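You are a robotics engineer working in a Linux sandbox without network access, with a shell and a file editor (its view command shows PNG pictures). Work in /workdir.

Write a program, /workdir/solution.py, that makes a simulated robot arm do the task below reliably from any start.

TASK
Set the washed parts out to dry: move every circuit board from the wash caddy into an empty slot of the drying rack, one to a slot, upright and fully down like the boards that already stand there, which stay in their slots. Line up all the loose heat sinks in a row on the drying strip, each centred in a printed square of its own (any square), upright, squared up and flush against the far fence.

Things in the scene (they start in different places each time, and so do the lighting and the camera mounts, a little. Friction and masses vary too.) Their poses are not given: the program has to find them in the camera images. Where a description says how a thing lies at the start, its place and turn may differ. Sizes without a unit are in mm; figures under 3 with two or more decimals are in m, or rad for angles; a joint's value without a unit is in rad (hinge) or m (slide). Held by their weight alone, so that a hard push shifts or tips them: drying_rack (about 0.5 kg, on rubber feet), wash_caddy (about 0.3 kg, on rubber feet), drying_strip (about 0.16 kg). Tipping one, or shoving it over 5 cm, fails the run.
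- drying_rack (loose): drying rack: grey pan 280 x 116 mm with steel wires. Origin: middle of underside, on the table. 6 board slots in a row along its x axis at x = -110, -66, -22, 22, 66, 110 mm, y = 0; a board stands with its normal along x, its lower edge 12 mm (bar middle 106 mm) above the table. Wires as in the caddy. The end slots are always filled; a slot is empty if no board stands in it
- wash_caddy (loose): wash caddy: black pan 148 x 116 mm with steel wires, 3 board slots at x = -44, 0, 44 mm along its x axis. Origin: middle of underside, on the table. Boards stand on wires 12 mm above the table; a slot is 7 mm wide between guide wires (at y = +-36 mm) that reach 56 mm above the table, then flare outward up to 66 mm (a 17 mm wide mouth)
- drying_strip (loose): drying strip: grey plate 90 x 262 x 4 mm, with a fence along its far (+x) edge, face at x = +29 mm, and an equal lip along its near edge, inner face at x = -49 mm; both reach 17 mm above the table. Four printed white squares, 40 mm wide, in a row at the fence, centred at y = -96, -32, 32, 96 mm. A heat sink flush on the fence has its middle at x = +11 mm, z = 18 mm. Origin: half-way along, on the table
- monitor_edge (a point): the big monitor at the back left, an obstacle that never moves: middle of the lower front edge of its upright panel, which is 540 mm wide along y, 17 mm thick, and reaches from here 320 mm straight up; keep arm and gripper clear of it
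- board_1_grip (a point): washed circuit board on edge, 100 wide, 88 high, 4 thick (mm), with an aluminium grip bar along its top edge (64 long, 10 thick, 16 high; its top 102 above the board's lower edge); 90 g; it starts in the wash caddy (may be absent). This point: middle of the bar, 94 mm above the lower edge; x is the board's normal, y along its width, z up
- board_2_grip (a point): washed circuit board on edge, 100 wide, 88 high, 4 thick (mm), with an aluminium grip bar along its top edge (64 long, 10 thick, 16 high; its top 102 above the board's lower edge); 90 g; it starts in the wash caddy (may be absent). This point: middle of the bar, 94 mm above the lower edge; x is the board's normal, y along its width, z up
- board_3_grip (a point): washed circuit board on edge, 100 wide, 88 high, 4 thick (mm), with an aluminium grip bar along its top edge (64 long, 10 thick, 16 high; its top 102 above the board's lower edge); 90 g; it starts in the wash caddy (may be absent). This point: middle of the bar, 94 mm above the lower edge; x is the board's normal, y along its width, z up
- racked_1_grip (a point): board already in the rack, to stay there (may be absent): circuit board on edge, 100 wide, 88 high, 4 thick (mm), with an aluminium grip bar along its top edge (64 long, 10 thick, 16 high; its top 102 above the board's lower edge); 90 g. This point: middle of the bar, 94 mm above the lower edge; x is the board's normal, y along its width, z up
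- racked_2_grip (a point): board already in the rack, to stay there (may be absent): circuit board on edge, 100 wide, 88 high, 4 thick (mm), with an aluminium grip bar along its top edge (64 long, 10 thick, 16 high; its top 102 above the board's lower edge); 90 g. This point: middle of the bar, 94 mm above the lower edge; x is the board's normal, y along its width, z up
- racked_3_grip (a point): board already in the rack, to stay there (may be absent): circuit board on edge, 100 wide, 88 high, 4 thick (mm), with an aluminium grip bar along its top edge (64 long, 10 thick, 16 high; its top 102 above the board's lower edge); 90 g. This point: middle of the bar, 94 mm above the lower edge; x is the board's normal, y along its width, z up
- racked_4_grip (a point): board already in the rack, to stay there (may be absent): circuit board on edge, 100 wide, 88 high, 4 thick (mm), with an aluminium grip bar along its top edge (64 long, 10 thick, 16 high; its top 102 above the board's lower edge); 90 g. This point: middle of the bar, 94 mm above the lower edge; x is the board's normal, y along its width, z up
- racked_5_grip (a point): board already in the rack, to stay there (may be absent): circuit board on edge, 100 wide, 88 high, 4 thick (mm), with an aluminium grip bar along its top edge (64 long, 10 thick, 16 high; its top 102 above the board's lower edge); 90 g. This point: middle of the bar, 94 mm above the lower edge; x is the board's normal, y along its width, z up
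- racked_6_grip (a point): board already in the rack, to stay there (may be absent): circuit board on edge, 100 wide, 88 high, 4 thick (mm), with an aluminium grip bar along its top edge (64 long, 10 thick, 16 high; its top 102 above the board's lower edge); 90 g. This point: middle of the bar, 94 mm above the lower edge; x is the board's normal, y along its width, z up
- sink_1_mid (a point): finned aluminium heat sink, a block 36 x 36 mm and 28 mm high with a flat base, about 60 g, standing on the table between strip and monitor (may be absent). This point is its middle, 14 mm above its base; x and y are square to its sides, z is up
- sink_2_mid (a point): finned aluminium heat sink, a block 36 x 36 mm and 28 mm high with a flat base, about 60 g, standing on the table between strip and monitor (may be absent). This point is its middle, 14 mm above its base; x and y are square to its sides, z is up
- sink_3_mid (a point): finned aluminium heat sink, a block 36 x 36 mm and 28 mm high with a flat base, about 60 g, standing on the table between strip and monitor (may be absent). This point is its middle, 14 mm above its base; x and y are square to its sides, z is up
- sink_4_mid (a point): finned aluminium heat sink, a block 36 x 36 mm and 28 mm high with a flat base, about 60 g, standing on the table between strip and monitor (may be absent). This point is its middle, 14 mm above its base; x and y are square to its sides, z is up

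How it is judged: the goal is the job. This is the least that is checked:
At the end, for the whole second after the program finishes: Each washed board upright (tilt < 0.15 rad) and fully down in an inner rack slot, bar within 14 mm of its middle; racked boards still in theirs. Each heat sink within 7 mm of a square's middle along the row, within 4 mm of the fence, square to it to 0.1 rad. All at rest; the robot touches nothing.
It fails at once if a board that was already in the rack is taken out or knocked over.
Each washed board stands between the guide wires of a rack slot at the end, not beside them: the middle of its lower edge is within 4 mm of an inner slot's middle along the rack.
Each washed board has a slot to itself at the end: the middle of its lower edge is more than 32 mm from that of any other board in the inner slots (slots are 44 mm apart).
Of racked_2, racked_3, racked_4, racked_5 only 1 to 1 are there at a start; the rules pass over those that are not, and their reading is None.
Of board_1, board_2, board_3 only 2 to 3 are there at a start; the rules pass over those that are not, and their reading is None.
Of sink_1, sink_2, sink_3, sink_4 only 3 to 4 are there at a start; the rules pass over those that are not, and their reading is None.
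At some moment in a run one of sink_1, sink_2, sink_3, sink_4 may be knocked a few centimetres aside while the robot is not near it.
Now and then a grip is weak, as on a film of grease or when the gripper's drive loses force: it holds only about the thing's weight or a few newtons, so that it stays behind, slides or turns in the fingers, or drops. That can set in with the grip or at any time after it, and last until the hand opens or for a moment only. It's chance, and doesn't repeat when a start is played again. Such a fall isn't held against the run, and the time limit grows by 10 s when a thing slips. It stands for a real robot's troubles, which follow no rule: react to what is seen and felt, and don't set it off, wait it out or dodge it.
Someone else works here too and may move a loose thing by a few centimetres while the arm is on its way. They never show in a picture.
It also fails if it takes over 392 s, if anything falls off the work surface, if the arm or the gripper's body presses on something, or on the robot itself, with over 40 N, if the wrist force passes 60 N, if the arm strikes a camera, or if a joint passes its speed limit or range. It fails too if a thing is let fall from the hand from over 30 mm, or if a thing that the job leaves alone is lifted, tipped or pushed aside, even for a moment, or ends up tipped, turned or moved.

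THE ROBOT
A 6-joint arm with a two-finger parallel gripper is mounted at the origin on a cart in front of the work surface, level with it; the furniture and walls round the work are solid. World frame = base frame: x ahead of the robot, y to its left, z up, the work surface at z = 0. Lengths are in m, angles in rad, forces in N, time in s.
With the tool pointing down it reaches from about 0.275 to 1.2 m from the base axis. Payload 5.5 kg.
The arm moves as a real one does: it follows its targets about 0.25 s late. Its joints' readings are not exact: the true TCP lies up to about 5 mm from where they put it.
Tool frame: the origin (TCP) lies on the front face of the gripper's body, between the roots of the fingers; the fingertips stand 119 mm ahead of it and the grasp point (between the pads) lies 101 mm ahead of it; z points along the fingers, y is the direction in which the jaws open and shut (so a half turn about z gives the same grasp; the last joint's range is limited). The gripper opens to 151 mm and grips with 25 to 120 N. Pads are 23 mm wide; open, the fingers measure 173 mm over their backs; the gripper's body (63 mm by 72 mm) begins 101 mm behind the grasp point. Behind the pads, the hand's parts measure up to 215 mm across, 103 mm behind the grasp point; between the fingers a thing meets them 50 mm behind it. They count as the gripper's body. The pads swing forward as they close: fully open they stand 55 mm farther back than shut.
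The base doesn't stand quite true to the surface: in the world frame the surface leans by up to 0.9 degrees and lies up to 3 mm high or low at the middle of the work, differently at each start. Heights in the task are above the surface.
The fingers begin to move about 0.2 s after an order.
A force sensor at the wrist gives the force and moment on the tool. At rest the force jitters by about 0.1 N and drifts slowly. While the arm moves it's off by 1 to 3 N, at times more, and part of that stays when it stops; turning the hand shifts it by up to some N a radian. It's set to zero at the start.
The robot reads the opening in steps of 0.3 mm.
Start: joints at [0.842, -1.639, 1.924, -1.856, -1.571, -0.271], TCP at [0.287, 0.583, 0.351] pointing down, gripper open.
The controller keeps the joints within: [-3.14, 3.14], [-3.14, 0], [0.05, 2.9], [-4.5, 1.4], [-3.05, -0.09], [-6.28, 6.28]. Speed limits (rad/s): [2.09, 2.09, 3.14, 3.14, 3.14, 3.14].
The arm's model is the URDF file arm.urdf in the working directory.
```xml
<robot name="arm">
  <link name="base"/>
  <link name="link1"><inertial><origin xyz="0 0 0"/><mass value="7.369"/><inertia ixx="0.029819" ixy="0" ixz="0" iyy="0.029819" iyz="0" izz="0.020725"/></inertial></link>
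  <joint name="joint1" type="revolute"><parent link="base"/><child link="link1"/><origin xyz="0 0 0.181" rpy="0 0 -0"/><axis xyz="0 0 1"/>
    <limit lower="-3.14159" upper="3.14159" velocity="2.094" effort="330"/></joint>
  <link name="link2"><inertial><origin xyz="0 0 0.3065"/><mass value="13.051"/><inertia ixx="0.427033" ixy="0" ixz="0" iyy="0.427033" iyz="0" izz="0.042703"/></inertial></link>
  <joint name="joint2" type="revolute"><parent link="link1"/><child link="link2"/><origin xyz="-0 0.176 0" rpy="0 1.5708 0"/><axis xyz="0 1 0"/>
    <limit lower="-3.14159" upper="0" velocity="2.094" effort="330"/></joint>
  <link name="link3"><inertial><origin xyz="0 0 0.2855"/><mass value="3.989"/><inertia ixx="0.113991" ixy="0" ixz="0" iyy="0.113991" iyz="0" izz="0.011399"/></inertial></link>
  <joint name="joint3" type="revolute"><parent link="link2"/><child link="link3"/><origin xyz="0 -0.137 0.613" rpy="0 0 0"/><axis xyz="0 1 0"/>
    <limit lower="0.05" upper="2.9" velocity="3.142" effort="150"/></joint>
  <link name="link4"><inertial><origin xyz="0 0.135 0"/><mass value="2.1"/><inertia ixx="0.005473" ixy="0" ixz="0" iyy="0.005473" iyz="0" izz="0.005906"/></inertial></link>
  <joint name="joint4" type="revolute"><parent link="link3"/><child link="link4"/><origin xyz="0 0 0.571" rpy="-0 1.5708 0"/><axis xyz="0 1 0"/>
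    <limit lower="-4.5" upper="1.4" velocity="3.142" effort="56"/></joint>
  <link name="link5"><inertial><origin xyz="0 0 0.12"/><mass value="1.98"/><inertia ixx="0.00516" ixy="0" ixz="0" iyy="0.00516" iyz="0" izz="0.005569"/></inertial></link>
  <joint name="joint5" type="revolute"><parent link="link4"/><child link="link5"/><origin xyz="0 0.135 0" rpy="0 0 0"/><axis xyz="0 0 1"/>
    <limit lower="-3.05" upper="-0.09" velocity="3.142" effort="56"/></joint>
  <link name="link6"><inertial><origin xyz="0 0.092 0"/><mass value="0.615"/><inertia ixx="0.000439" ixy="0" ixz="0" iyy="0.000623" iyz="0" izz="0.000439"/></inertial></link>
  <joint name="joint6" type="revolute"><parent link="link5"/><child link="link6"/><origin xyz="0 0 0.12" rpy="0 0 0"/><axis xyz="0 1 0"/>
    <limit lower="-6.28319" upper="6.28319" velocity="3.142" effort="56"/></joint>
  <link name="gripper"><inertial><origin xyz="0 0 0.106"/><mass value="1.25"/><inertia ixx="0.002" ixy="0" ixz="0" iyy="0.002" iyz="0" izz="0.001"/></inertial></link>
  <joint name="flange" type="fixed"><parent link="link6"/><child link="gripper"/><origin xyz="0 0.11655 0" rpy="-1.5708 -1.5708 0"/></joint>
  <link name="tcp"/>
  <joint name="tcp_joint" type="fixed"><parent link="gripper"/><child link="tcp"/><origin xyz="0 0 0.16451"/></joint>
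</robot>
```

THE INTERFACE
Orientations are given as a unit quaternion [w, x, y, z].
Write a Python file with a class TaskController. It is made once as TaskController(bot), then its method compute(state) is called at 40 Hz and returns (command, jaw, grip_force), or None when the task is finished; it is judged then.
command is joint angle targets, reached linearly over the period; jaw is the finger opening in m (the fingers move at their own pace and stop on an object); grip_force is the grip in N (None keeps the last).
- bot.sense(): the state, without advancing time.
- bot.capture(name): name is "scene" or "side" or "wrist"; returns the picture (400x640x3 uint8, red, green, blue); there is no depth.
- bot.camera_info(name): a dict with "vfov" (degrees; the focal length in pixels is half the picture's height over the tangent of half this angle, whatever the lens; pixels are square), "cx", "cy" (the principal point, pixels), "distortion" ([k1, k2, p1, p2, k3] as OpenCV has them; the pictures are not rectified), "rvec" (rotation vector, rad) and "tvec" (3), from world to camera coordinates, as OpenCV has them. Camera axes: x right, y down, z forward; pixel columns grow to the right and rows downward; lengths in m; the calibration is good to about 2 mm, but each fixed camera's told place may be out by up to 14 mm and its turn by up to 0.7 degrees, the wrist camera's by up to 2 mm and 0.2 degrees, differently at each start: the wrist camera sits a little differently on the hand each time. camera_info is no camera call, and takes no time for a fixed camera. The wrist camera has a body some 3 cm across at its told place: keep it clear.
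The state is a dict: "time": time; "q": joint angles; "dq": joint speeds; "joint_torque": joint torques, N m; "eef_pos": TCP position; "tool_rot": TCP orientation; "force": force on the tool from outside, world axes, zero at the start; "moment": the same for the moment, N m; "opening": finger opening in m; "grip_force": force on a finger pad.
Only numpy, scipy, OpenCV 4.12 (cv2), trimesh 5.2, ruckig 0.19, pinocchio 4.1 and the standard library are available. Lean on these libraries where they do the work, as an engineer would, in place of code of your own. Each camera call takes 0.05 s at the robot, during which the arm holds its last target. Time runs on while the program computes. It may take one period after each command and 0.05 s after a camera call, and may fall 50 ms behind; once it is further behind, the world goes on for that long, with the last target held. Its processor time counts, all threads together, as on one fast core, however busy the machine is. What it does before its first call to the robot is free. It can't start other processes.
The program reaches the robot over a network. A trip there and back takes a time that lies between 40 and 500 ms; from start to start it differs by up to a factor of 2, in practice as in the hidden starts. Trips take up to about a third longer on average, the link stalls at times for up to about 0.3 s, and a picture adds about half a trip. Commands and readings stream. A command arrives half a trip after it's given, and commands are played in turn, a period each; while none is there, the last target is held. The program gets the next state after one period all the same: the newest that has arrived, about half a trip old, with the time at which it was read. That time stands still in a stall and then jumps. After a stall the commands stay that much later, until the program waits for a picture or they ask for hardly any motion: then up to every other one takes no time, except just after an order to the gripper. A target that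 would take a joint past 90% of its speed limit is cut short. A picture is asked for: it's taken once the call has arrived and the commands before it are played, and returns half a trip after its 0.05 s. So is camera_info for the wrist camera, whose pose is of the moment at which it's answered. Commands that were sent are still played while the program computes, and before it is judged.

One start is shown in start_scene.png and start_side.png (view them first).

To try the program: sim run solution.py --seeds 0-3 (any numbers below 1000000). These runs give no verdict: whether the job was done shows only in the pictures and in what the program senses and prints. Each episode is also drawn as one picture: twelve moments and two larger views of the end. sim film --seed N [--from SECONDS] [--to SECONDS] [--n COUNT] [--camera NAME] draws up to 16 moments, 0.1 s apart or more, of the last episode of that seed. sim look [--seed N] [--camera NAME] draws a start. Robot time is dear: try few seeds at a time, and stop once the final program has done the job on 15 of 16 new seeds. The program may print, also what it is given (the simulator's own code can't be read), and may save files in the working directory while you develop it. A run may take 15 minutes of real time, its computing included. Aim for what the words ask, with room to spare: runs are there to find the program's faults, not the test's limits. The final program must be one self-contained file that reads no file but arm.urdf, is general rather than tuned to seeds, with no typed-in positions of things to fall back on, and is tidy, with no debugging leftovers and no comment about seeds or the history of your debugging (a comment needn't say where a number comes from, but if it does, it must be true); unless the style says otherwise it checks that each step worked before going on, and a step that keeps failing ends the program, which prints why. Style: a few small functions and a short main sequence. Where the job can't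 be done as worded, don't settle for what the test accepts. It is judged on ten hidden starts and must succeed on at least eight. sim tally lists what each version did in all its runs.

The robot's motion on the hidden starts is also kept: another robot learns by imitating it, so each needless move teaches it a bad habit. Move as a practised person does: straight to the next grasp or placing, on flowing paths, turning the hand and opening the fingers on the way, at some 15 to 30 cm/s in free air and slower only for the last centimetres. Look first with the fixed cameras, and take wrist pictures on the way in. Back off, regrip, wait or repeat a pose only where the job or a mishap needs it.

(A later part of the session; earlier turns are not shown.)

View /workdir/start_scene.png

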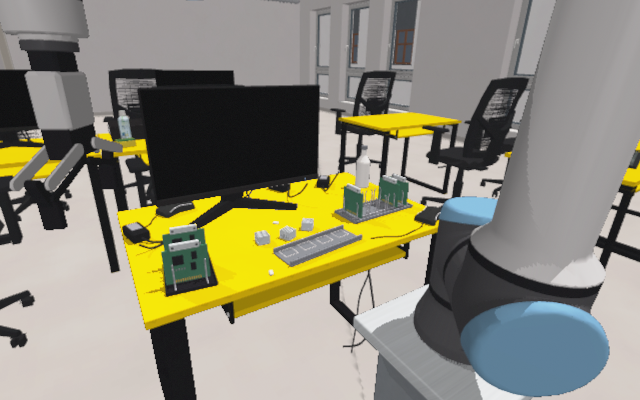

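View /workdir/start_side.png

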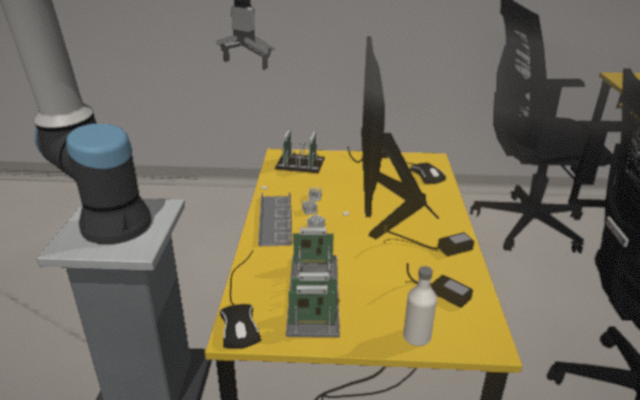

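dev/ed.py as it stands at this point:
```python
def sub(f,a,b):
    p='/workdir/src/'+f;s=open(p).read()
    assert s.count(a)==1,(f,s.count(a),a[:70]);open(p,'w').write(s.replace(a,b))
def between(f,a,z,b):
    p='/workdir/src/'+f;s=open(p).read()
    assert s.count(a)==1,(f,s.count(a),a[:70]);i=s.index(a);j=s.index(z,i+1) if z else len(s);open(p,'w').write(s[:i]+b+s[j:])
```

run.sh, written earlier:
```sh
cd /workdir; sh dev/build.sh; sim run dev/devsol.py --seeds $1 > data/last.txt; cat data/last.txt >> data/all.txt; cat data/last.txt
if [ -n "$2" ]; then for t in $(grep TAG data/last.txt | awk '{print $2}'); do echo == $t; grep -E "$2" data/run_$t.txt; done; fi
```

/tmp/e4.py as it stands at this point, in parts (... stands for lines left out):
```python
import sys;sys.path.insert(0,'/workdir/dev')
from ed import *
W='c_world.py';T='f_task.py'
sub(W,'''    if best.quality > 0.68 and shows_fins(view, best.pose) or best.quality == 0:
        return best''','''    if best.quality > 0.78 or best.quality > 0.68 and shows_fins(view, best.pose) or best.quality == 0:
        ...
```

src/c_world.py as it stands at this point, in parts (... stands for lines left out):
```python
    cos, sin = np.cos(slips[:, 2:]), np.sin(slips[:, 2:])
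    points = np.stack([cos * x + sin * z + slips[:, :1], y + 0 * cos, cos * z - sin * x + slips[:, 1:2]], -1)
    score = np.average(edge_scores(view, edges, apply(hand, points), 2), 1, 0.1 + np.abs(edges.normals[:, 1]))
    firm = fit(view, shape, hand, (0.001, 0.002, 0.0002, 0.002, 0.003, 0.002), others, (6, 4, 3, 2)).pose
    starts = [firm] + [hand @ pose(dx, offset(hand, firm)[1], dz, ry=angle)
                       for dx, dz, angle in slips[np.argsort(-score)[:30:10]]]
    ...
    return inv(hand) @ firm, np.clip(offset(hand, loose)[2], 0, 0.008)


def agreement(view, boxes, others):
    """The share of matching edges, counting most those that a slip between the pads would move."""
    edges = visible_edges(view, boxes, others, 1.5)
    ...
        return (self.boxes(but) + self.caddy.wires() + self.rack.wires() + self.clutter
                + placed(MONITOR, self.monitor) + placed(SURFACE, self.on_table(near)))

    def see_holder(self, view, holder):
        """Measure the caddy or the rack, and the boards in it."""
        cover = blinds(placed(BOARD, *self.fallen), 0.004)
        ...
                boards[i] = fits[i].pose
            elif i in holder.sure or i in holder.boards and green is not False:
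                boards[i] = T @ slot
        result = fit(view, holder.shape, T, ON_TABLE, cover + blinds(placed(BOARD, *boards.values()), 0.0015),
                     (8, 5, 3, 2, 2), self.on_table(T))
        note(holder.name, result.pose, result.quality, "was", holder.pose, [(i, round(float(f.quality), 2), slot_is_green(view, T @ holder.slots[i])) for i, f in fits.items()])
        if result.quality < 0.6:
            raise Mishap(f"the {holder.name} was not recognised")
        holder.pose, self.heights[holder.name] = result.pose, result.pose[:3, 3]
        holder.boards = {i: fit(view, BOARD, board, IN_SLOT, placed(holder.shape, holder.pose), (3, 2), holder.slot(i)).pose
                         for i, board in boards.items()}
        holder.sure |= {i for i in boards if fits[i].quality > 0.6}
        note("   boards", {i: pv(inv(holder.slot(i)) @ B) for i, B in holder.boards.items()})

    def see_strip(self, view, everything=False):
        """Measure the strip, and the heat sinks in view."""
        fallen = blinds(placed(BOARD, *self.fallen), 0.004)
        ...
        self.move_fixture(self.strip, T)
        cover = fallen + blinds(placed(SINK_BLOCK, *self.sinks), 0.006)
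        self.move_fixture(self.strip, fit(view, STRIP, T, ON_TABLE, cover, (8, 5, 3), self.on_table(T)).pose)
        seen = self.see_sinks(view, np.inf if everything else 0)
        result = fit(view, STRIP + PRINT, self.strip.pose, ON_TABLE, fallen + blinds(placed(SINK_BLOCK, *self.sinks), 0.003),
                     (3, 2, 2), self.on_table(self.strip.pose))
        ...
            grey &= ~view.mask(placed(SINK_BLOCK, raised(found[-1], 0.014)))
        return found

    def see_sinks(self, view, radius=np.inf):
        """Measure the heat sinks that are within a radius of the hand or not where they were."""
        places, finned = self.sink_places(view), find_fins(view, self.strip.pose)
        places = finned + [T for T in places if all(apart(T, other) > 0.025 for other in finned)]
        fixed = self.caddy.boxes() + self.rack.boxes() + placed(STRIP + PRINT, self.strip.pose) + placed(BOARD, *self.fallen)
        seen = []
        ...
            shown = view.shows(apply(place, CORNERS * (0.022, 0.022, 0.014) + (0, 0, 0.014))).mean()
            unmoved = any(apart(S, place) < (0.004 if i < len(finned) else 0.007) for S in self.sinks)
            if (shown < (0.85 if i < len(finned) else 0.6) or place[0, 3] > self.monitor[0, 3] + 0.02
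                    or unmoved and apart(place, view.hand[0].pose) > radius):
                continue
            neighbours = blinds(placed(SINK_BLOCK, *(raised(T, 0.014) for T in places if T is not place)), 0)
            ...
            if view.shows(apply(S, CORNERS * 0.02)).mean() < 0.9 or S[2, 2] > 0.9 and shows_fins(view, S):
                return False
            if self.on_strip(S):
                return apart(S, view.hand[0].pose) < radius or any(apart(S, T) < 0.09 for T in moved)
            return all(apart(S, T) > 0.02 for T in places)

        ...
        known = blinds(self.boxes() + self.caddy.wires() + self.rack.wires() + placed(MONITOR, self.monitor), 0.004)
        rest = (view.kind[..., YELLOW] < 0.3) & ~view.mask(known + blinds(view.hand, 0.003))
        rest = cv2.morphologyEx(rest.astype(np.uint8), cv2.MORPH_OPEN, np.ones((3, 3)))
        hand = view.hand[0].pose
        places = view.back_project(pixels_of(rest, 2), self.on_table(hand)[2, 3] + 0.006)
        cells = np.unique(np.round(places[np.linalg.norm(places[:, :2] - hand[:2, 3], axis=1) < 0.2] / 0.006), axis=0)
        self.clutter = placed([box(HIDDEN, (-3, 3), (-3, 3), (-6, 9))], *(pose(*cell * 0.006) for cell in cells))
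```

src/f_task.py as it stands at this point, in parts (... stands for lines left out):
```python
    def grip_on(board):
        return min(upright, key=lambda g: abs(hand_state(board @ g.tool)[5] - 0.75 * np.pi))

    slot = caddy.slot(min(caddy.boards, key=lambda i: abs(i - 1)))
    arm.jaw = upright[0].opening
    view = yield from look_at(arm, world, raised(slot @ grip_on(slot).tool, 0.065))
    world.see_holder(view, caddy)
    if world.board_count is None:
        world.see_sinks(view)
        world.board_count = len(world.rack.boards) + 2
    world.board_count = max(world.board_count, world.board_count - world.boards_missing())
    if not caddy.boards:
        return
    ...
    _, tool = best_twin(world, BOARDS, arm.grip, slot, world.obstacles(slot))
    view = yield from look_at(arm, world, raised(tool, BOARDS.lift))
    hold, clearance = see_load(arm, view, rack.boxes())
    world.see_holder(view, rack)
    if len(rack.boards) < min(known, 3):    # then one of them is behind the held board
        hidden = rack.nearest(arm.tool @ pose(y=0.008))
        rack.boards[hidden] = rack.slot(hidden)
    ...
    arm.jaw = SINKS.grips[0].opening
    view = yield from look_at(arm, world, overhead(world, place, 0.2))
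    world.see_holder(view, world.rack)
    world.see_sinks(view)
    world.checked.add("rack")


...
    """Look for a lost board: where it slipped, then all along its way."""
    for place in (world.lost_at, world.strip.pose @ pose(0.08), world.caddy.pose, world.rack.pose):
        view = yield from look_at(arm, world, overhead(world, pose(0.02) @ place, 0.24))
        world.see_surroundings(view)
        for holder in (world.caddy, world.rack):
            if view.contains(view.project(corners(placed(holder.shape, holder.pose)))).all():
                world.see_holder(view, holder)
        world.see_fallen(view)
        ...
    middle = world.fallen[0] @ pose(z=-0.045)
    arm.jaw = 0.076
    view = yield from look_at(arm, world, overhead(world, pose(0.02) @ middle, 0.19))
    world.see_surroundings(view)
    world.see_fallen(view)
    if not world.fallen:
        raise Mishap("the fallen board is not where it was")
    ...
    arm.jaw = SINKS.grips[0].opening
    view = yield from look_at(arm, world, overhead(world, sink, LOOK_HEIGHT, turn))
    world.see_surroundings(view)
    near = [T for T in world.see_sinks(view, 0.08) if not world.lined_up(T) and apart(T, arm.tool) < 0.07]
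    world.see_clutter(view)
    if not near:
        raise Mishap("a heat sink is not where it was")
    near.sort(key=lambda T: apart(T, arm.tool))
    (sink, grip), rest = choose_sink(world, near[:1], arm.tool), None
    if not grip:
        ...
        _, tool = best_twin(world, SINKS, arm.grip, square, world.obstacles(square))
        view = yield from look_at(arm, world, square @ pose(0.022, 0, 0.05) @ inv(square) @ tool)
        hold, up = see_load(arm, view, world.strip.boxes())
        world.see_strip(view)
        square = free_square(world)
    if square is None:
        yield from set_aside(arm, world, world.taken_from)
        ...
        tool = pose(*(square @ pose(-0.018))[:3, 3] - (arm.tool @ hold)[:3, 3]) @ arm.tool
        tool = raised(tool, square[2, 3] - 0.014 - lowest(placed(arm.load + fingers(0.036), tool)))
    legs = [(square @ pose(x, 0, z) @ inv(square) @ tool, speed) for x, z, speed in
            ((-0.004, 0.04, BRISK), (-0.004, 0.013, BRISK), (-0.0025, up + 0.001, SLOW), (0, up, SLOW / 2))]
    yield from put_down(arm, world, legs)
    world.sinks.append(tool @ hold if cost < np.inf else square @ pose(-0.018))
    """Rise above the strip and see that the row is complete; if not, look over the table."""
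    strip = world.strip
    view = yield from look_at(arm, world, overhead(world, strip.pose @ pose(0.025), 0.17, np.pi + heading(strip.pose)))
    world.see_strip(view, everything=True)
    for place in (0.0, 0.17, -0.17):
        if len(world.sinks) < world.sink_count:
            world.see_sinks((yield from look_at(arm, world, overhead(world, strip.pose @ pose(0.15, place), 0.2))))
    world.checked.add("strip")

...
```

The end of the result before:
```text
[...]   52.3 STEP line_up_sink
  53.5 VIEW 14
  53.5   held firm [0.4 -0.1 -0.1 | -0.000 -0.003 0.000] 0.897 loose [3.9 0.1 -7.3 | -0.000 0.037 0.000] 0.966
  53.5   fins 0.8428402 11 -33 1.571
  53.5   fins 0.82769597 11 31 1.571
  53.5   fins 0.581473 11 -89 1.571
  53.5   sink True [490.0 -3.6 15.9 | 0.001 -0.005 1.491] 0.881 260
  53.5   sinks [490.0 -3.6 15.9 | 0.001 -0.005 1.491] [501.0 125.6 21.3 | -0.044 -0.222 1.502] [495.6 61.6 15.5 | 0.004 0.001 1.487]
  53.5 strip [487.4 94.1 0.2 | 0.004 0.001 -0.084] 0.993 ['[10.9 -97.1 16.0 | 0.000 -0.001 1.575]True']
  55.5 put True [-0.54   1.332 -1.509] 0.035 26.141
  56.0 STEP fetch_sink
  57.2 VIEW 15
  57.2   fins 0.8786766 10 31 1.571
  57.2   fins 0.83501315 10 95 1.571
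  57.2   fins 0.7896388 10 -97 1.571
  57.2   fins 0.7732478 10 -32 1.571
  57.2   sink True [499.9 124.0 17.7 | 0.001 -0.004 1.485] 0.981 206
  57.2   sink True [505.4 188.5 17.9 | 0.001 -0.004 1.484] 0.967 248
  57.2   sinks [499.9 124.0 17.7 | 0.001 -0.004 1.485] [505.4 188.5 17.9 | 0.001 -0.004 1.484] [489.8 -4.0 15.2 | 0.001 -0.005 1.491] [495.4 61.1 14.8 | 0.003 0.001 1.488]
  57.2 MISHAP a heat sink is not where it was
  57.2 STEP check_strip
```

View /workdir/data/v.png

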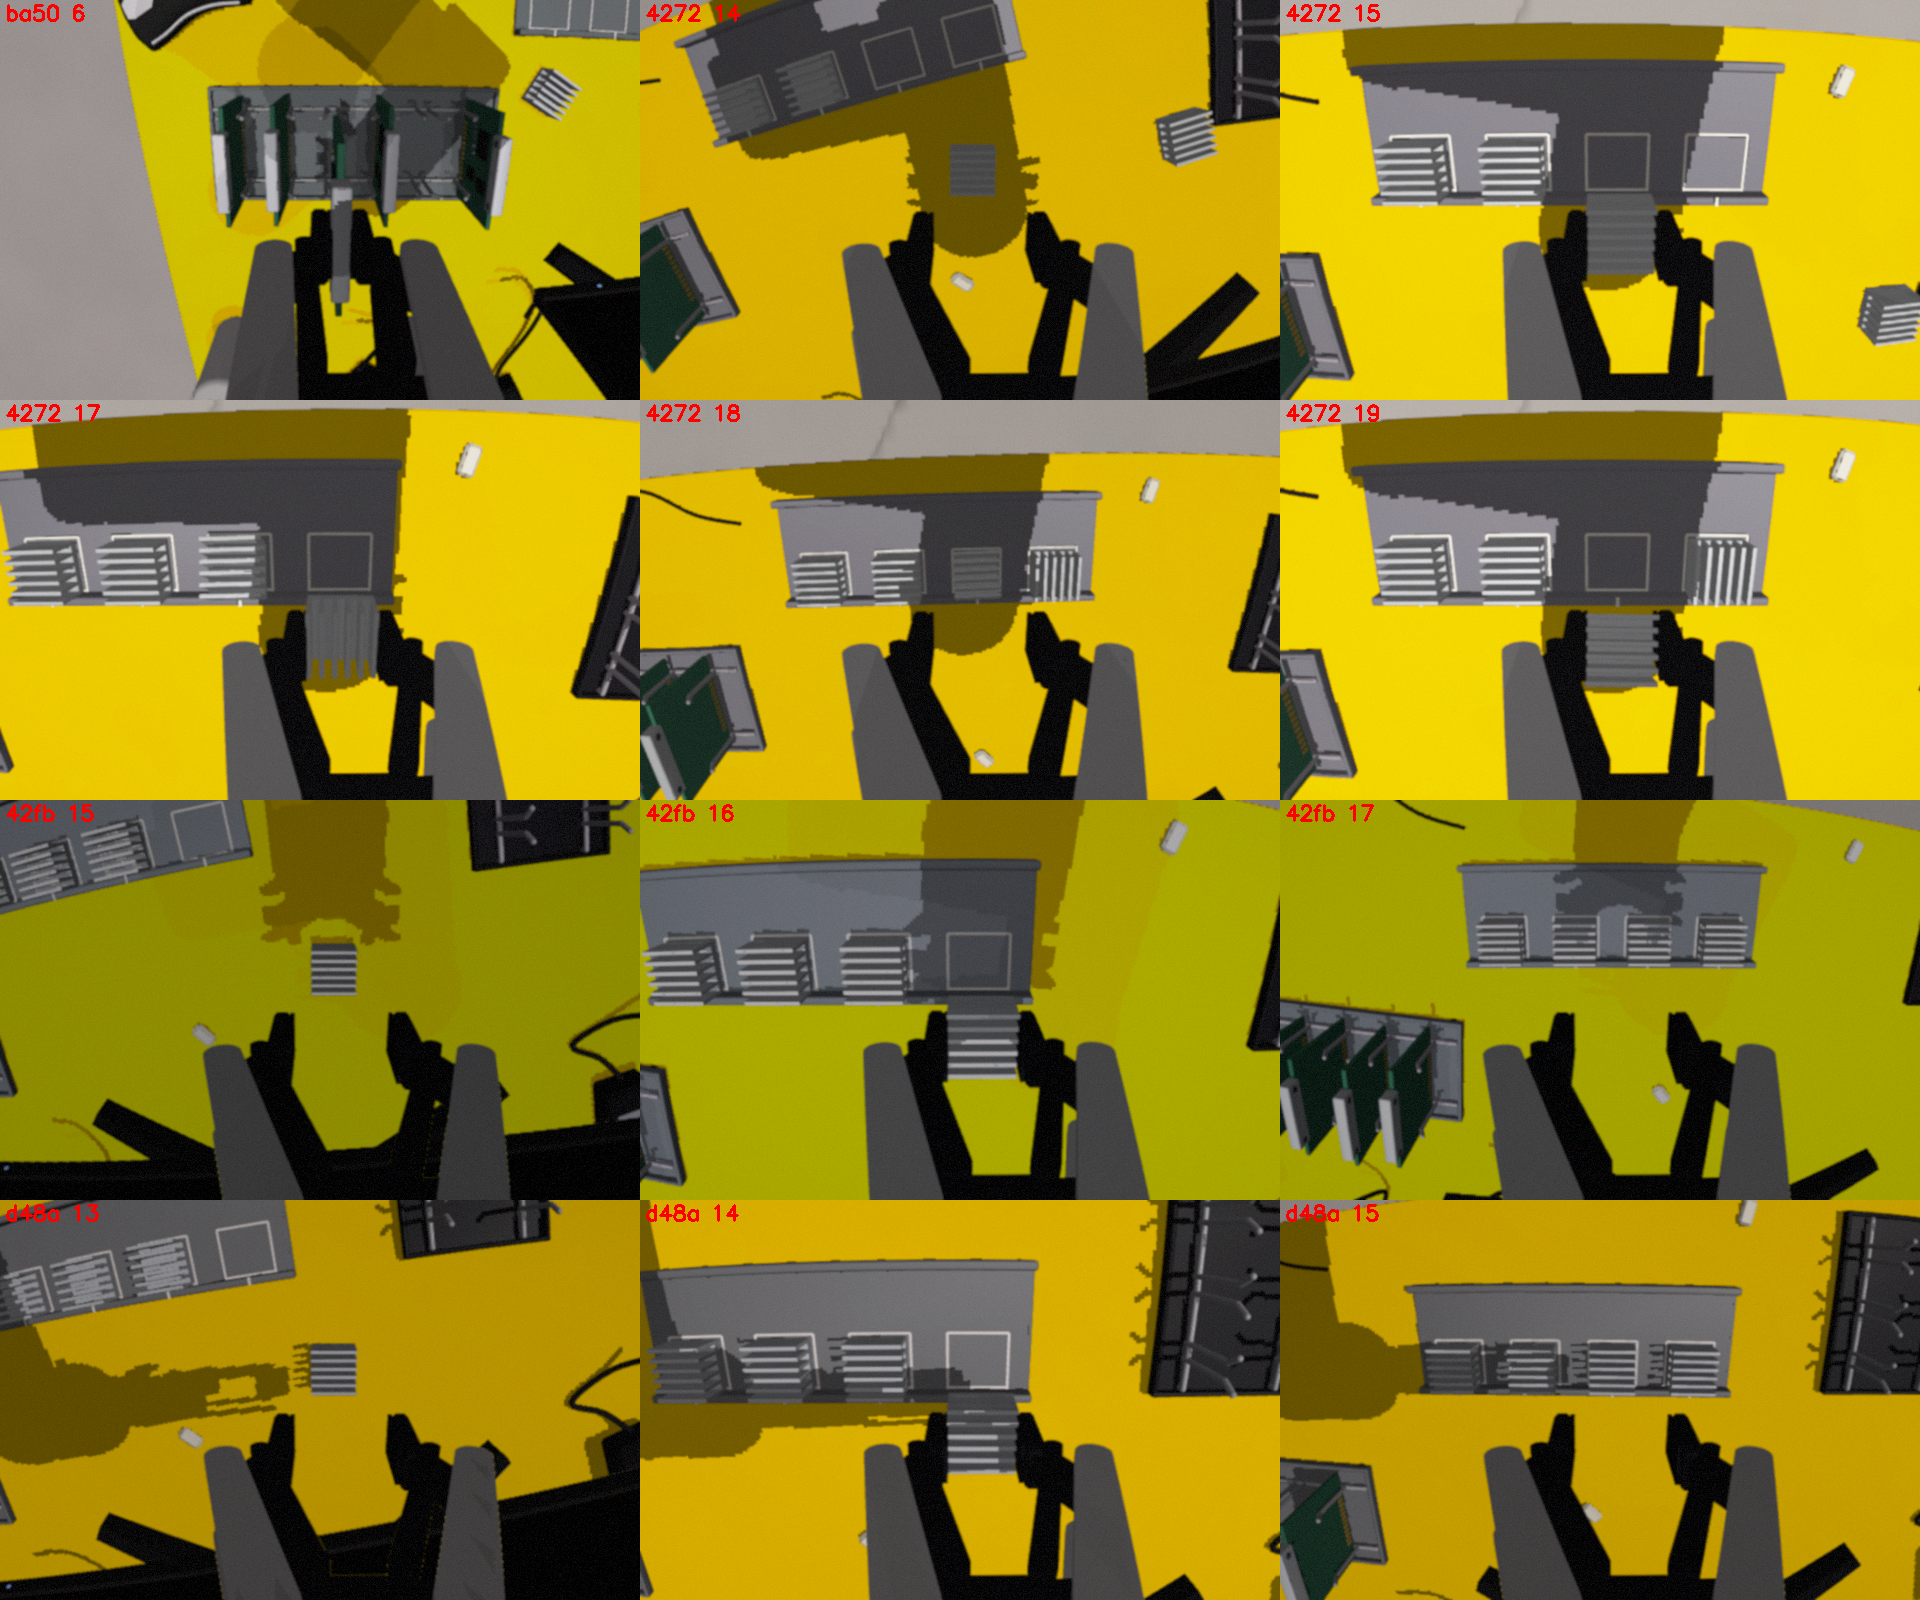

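```bash
cd /workdir; cat > /tmp/e5.py <<'E'
import sys;sys.path.insert(0,'/workdir/dev')
from ed import *
W='c_world.py';T='f_task.py'
between(W,'    firm = fit(view, shape, hand','def agreement(','''    firm = fit(view, shape, hand, (0.001, 0.002, 0.0001, 0.002, 0.002, 0.002), others, (6, 4, 3, 2)).pose
    side = hand @ pose(y=offset(hand, firm)[1])
    slid = fit(view, shape, side @ pose(z=2.3 * offset(hand, firm)[0]), (0.00005, 0.001, 0.01, 0.002, 0.002, 0.002),
               others, (3, 2)).pose
    loose = max((fit(view, shape, side @ pose(dx, 0, dz, ry=angle), (0.004, 0.001, 0.004, 0.002, 0.08, 0.002),
                     others, (5, 3, 2)).pose for dx, dz, angle in slips[np.argsort(-score)[:30:10]]),
                key=lambda T: agreement(view, placed(shape, T), others))
    match = [agreement(view, placed(shape, T), others) for T in (firm, slid, loose)]
    note("  held", *(pv(inv(hand) @ T) + "%.2f" % m for T, m in zip((firm, slid, loose), match)))
    if match[2] > max(match[:2]) + 0.18:
        return inv(hand) @ loose, 0.004
    drop = offset(hand, slid)[2]        # sliding down looks much like a shift towards the camera, and is likelier
    return (inv(hand) @ slid, 0.003) if drop > 0.003 else (inv(hand) @ firm, max(drop, 0))


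''')
between(W,'    def see_holder(','        result = fit(view, holder.shape, T, ON_TABLE','''    def see_holder(self, view, holder, most=6):
        """Measure the caddy or the rack, and the boards in it, of which there are at most so many."""
        cover = blinds(placed(BOARD, *self.fallen), 0.004)
        T, _ = locate(view, holder.outline(), self.on_table(holder.pose), others=cover)
        T = fit(view, holder.shape, T, NUDGED, cover + blinds(placed(BOARD, *(T @ s for s in holder.slots)), 0.004)).pose
        fits = [fit_in_slot(view, T @ slot, placed(holder.shape, T) + cover) for slot in holder.slots]
        green = [slot_is_green(view, T @ slot) for slot in holder.slots]
        matched = [i for i, result in enumerate(fits) if result.quality > (0.4 if green[i] else 0.6)]
        filled = sorted({*matched, *holder.sure, *(i for i in holder.boards if green[i] is not False)},
                        key=lambda i: (i not in holder.sure, -fits[i].quality * fits[i].count, i))[:most]
        boards = {i: fits[i].pose if i in matched else T @ holder.slots[i] for i in filled}
''')
sub(W,"[(i, round(float(f.quality), 2), slot_is_green(view, T @ holder.slots[i])) for i, f in fits.items()]","[(round(float(f.quality), 2), f.count, g) for f, g in zip(fits, green)]")
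sub(W,"if fits[i].quality > 0.6}","if fits[i].quality > 0.6 and fits[i].count > 50}")
sub(W,'''        places, finned = self.sink_places(view), find_fins(view, self.strip.pose)
        places = finned + [T for T in places if''','''        hand = view.hand[0].pose
        finned = [T for T in find_fins(view, self.strip.pose) if apart(T, hand) < max(radius, 0.1)]
        places = finned + [T for T in self.sink_places(view) if''')
sub(W,"apart(place, view.hand[0].pose) > radius","apart(place, hand) > radius")
sub(W,"apart(S, view.hand[0].pose) < radius","apart(S, hand) < radius")
sub(W,"def see_sinks(self, view, radius=np.inf)","def see_sinks(self, view, radius)")
sub(W,"def see_strip(self, view, everything=False)","def see_strip(self, view, radius)")
sub(W,"np.inf if everything else 0","radius")
sub(T,"        world.see_strip(view)\n","        world.see_strip(view, 0)\n")
sub(T,"everything=True","np.inf")
sub(T,"place), 0.2))))","place), 0.2))), 0)")
sub(T,"        world.see_sinks(view)\n        world.board_count","        world.board_count")
sub(T,'''    world.see_sinks(view)
    world.checked.add("rack")''','''    world.see_surroundings(view)
    world.see_sinks(view, 0.2)
    world.checked.add("rack")''')
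sub(T,"    world.see_sinks(view)\n    world.see_clutter(view)\n    board","    world.see_sinks(view, 0.1)\n    world.see_clutter(view)\n    board")
sub(T,"world.see_holder(view, rack)\n    if len","world.see_holder(view, rack, known)\n    if len")
sub(T,"key=lambda i: abs(i - 1))","key=lambda i: (i != 1, apart(caddy.slot(i), arm.tool)))")
sub(T,'''    near = [T for T in world.see_sinks(view, 0.08) if not world.lined_up(T) and apart(T, arm.tool) < 0.07]
    world.see_clutter(view)
    if not near:
        raise Mishap("a heat sink is not where it was")
''','''    seen = [T for T in world.see_sinks(view, 0.08) if apart(T, arm.tool) < 0.07]
    near = [T for T in seen if not world.lined_up(T)]
    if not seen:
        raise Mishap("a heat sink is not where it was")
    if not near:
        return
    world.see_clutter(view)
''')
sub(T,"((-0.004, 0.04, BRISK), (-0.004, 0.013, BRISK), (-0.0025, up + 0.001, SLOW),","((-0.007, 0.04, BRISK), (-0.007, up + 0.012, BRISK), (-0.004, up + 0.001, SLOW),")
E
python /tmp/e5.py; sh dev/run.sh 7-10 'MISH|Trace|Error|strip \[.*\[.*\[.*\[|other|held|put False|grip.*False|rack \[' | cut -c1-260
```

```text
seed 7: ran (61.19 s, 3.12 s of it while the program computed)
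  peaks (forces smoothed over 0.04 s; joint_speed as a share of its limit): {'wrist_N': 5.13, 'joint_speed': 0.44}; upsets: ['sink_3 knocked at 31.2 s']
  printed:
    TAG 26019e7cd
    Done: 6 boards in the rack, 3 heat sinks in line.
seed 8: ran (66.03 s, 3.37 s of it while the program computed)
  peaks (forces smoothed over 0.04 s; joint_speed as a share of its limit): {'wrist_N': 4.92, 'joint_speed': 0.42}; upsets: ['sink_1 was moved 16 mm at 4.4 s', 'sink_4 knocked at 16.1 s']
  printed:
    TAG 26019821b
    55.6 s: a heat sink slipped out of the fingers
    Done: 6 boards in the rack, 3 heat sinks in line.
seed 9: ran (54.7 s, 2.65 s of it while the program computed)
  peaks (forces smoothed over 0.04 s; joint_speed as a share of its limit): {'wrist_N': 5.58, 'joint_speed': 0.61}; upsets: ['drying_strip was moved 22 mm at 12.5 s', 'sink_4 knocked at 40.5 s']
  printed:
    TAG 26019deaf
    17.1 s: a board slipped out of the fingers
    Done: 5 boards in the rack, 3 heat sinks in line.
seed 10: ran (60.98 s, 3.27 s of it while the program computed)
  peaks (forces smoothed over 0.04 s; joint_speed as a share of its limit): {'wrist_N': 5.37, 'joint_speed': 0.42}; upsets: ['sink_3 knocked at 17.7 s']
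  printed:
    TAG 260194173
    Done: 6 boards in the rack, 3 heat sinks in line.
seed 7 drawn, picture: /workdir/pics/film_35_7.png
seed 8 drawn, picture: /workdir/pics/film_35_8.png
seed 9 drawn, picture: /workdir/pics/film_35_9.png
seed 10 drawn, picture: /workdir/pics/film_35_10.png
4 run
== 26019e7cd
   8.5   held [0.6 -1.6 0.0 | -0.001 0.000 0.000]0.84 [-0.0 -1.5 1.7 | -0.001 0.000 0.000]0.86 [-1.1 -1.3 4.2 | -0.001 -0.011 0.001]0.80
   8.5 rack [573.3 -246.1 0.1 | 0.000 -0.002 1.486] 0.973 was [548.6 -228.4 0.0 | 0.000 0.000 1.475] [(0.92, 126, True), (0.19, 79, False), (0.15, 94, False), (0.68, 132, True), (0.13, 160, False), (0.76, 165, True)]
  20.3   held [0.2 -0.5 0.0 | -0.000 -0.000 -0.000]0.89 [-0.0 -0.5 0.5 | -0.000 -0.000 -0.000]0.89 [-0.7 -0.3 2.0 | -0.001 -0.011 -0.000]0.87
  20.3 rack [573.6 -245.3 -0.1 | 0.001 -0.006 1.487] 1.000 was [573.3 -246.1 0.1 | 0.000 -0.002 1.486] [(0.84, 157, True), (0.92, 155, True), (0.66, 41, None), (0.78, 155, True), (0.11, 161, False), (0.78, 166, True)]
  31.4   held [0.6 -0.3 0.0 | -0.000 -0.000 -0.000]0.85 [-0.0 -0.2 2.0 | -0.000 -0.000 -0.000]0.88 [-1.0 0.0 4.1 | -0.001 -0.012 -0.000]0.84
  31.4 rack [574.1 -245.2 0.3 | 0.002 -0.007 1.487] 1.000 was [573.6 -245.3 -0.1 | 0.001 -0.006 1.487] [(0.75, 173, True), (0.78, 169, True), (0.82, 159, True), (0.91, 152, True), (0.55, 49, None), (0.78, 154, True)]
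  35.2 rack [573.9 -244.7 -0.1 | 0.001 -0.007 1.487] 0.966 was [574.1 -245.2 0.3 | 0.002 -0.007 1.487] [(0.78, 168, True), (0.77, 164, True), (0.93, 137, True), (0.81, 148, True), (0.56, 151, True), (0.83, 91, True)]
  40.6   held [1.0 0.1 0.0 | -0.000 -0.001 0.000]1.00 [0.0 0.1 2.0 | -0.000 -0.001 0.000]1.00 [0.1 0.1 1.6 | -0.000 -0.022 0.000]1.00
  47.7   held [0.3 -0.1 -0.0 | -0.000 -0.001 0.000]1.00 [0.0 -0.1 0.6 | -0.000 -0.001 0.000]1.00 [-0.2 -0.0 0.7 | 0.000 -0.024 -0.000]1.00
  55.7   held [0.8 -0.0 -0.0 | -0.000 -0.001 -0.000]1.00 [0.0 0.0 1.8 | 0.000 -0.001 -0.000]1.00 [1.2 -0.0 -0.9 | 0.000 -0.017 -0.000]1.00
  59.3 strip [453.4 49.1 -0.0 | 0.006 -0.003 -0.045] 0.989 ['[11.0 -32.3 17.6 | 0.000 -0.001 1.575]True', '[10.8 31.2 17.7 | 0.000 -0.001 1.571]True', '[11.0 -97.1 17.5 | 0.000 -0.001 1.576]True']
== 26019821b
   8.8   held [0.9 -1.7 0.0 | 0.000 -0.000 0.000]0.89 [0.0 -1.6 1.9 | -0.000 -0.001 0.000]0.91 [-1.2 -1.4 4.6 | -0.001 -0.027 0.001]0.84
   8.8 rack [603.5 -199.1 1.4 | 0.000 -0.001 -1.489] 1.000 was [638.3 -214.4 0.0 | 0.000 0.000 -1.500] [(0.89, 196, True), (0.3, 240, False), (0.88, 173, True), (0.17, 166, False), (0.09, 157, False), (0.96, 134, True)]
  20.3   held [-0.0 -0.6 0.0 | -0.000 -0.000 -0.001]0.88 [-0.0 -0.6 0.2 | -0.000 -0.000 -0.001]0.89 [-1.9 -0.3 4.2 | -0.001 -0.023 0.000]0.85
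  20.3 rack [603.7 -198.5 1.5 | -0.001 -0.004 -1.488] 1.000 was [603.5 -199.1 1.4 | 0.000 -0.001 -1.489] [(0.83, 166, True), (0.18, 165, False), (0.78, 152, True), (0.17, 23, None), (0.93, 155, True), (0.86, 157, True)]
  31.3   held [0.6 -0.2 0.0 | -0.001 -0.000 -0.000]0.88 [0.0 -0.1 1.6 | -0.001 -0.000 -0.001]0.89 [-0.6 -0.0 2.7 | -0.001 -0.019 -0.001]0.79
  31.3 rack [603.8 -197.9 2.1 | -0.001 -0.006 -1.489] 1.000 was [603.7 -198.5 1.5 | -0.001 -0.004 -1.488] [(0.79, 154, True), (0.36, 25, None), (0.89, 151, True), (0.9, 158, True), (0.8, 165, True), (0.81, 170, True)]
  35.1 rack [603.6 -197.4 1.7 | -0.001 -0.006 -1.490] 0.966 was [603.8 -197.9 2.1 | -0.001 -0.006 -1.489] [(0.76, 137, True), (0.77, 148, True), (0.83, 137, True), (0.93, 116, True), (0.82, 136, True), (0.81, 169, True)]
  40.6   held [0.4 0.2 0.0 | -0.000 -0.000 0.000]1.00 [0.0 0.3 0.7 | -0.000 -0.000 0.000]1.00 [0.2 0.2 0.3 | -0.000 -0.004 0.000]1.00
  48.4   held [0.4 0.2 0.0 | -0.000 -0.001 -0.000]1.00 [0.0 0.3 0.7 | -0.000 -0.001 0.000]1.00 [0.2 0.2 0.4 | -0.000 -0.009 0.000]1.00
  55.6 MISHAP a heat sink slipped out of the fingers
  60.5   held [0.3 0.1 0.0 | 0.000 -0.000 -0.000]1.00 [0.0 0.1 0.7 | -0.000 -0.001 -0.000]1.00 [0.1 0.1 0.4 | 0.000 -0.006 -0.000]1.00
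  64.2 strip [452.5 64.4 -0.7 | -0.008 -0.002 -0.065] 0.973 ['[11.2 -32.6 17.5 | 0.001 -0.002 1.575]True', '[11.1 31.7 17.6 | 0.001 -0.002 1.573]True', '[11.2 -97.2 17.3 | 0.001 -0.002 1.577]True']
== 26019deaf
   8.4   held [0.6 -0.4 0.0 | 0.000 -0.000 -0.001]0.80 [0.0 -0.4 1.3 | 0.000 -0.000 -0.001]0.84 [-0.7 -0.2 2.8 | 0.000 -0.015 -0.001]0.87
   8.4 rack [616.9 -228.0 1.9 | -0.000 -0.002 -1.489] 0.950 was [611.0 -216.6 0.0 | 0.000 0.000 -1.475] [(0.87, 165, True), (0.19, 164, False), (0.08, 127, False), (0.28, 121, False), (0.9, 155, True), (0.92, 158, True)]
  17.1 MISHAP a board slipped out of the fingers
  23.4   held [0.4 0.0 0.0 | -0.000 0.000 -0.001]0.77 [-0.0 0.1 1.0 | -0.000 -0.000 -0.001]0.79 [0.2 0.0 0.5 | -0.000 -0.000 -0.001]0.78
  23.4 rack [617.1 -228.0 2.5 | -0.000 -0.007 -1.488] 0.966 was [616.9 -228.0 1.9 | -0.000 -0.002 -1.489] [(0.83, 160, True), (0.11, 162, False), (0.21, 46, None), (0.75, 152, True), (0.88, 156, True), (0.87, 163, True)]
  27.1 rack [616.8 -227.2 2.2 | -0.001 -0.008 -1.491] 0.967 was [617.1 -228.0 2.5 | -0.000 -0.007 -1.488] [(0.8, 130, True), (0.11, 159, False), (0.68, 150, True), (0.89, 116, True), (0.87, 134, True), (0.83, 169, True)]
  32.6   held [0.4 0.0 0.0 | 0.000 0.000 -0.001]1.00 [-0.0 -0.0 0.9 | 0.000 -0.000 -0.001]1.00 [-0.3 -0.0 1.4 | 0.000 -0.004 -0.001]1.00
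  40.6   held [0.1 0.1 0.0 | 0.000 -0.000 -0.000]1.00 [-0.0 0.1 0.2 | 0.000 -0.000 -0.000]1.00 [-0.9 -0.0 1.9 | 0.000 -0.006 -0.000]1.00
  49.3   held [0.4 0.2 -0.0 | 0.000 -0.000 -0.000]0.90 [0.0 0.2 0.7 | -0.000 -0.000 0.000]0.89 [1.1 0.0 -1.5 | 0.000 -0.010 -0.000]0.91
  52.9 strip [460.3 34.3 -0.8 | -0.010 -0.000 -0.104] 0.989 ['[11.4 -32.3 17.7 | 0.001 -0.001 1.570]True', '[11.3 32.1 17.8 | -0.001 -0.001 -3.141]True', '[11.5 -96.2 17.6 | 0.001 -0.001 1.575]True']
== 260194173
   9.0   held [0.5 -2.5 0.0 | -0.000 -0.000 -0.000]0.90 [-0.0 -2.4 1.6 | -0.000 -0.000 -0.000]0.91 [-5.0 -1.5 18.0 | -0.000 0.023 -0.001]0.71
   9.0 rack [592.8 -239.9 -0.6 | 0.002 -0.001 1.464] 1.000 was [598.1 -235.6 0.0 | 0.000 0.000 1.450] [(0.92, 158, True), (0.15, 80, False), (0.13, 159, False), (0.2, 168, False), (0.79, 169, True), (0.7, 176, True)]
  19.9   held [-0.1 -0.8 0.0 | -0.001 0.000 -0.000]0.90 [-0.0 -0.8 0.2 | -0.001 0.000 -0.000]0.89 [-2.8 -0.4 6.3 | -0.002 -0.033 0.000]0.87
  19.9 rack [593.1 -238.3 -0.2 | 0.002 -0.003 1.463] 1.000 was [592.8 -239.9 -0.6 | 0.002 -0.001 1.464] [(0.85, 156, True), (0.96, 154, True), (0.41, 43, None), (0.09, 158, False), (0.86, 161, True), (0.81, 170, True)]
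  30.6   held [0.2 -0.2 0.0 | -0.001 -0.000 -0.001]0.94 [-0.0 -0.2 0.6 | -0.001 -0.000 -0.001]0.94 [-1.7 0.0 4.2 | -0.001 -0.027 -0.000]0.82
  30.6 rack [593.5 -238.0 0.2 | 0.002 -0.001 1.464] 1.000 was [593.1 -238.3 -0.2 | 0.002 -0.003 1.463] [(0.85, 163, True), (0.9, 158, True), (0.93, 154, True), (0.1, 22, None), (0.78, 155, True), (0.85, 160, True)]
  34.6 rack [593.4 -237.0 0.2 | 0.003 0.000 1.463] 0.967 was [593.5 -238.0 0.2 | 0.002 -0.001 1.464] [(0.82, 167, True), (0.84, 158, True), (0.98, 130, True), (0.84, 158, True), (0.72, 157, True), (0.91, 89, True)]
  40.2   held [0.0 -0.1 0.0 | 0.000 -0.000 -0.000]0.99 [-0.0 -0.0 0.1 | 0.000 -0.000 -0.000]0.99 [-0.6 0.1 1.3 | 0.000 -0.002 -0.000]0.99
  47.5   held [-0.2 -0.0 0.0 | 0.000 -0.000 -0.000]0.99 [-0.0 -0.1 -0.4 | 0.000 -0.000 -0.000]0.99 [-0.6 0.0 0.8 | 0.000 -0.002 -0.000]0.99
  55.3   held [0.5 -0.1 0.0 | -0.000 -0.001 0.000]1.00 [0.0 -0.0 1.1 | -0.000 -0.001 -0.000]1.00 [0.4 -0.1 0.1 | 0.000 -0.011 0.000]1.00
  59.0 strip [430.8 56.1 0.4 | -0.004 0.004 -0.041] 0.984 ['[11.1 -32.7 17.7 | 0.001 -0.003 1.569]True', '[10.9 31.5 17.9 | 0.001 -0.003 1.567]True', '[11.0 -97.1 17.4 | 0.001 -0.003 1.573]True']
```

View /workdir/pics/film_35_9.png

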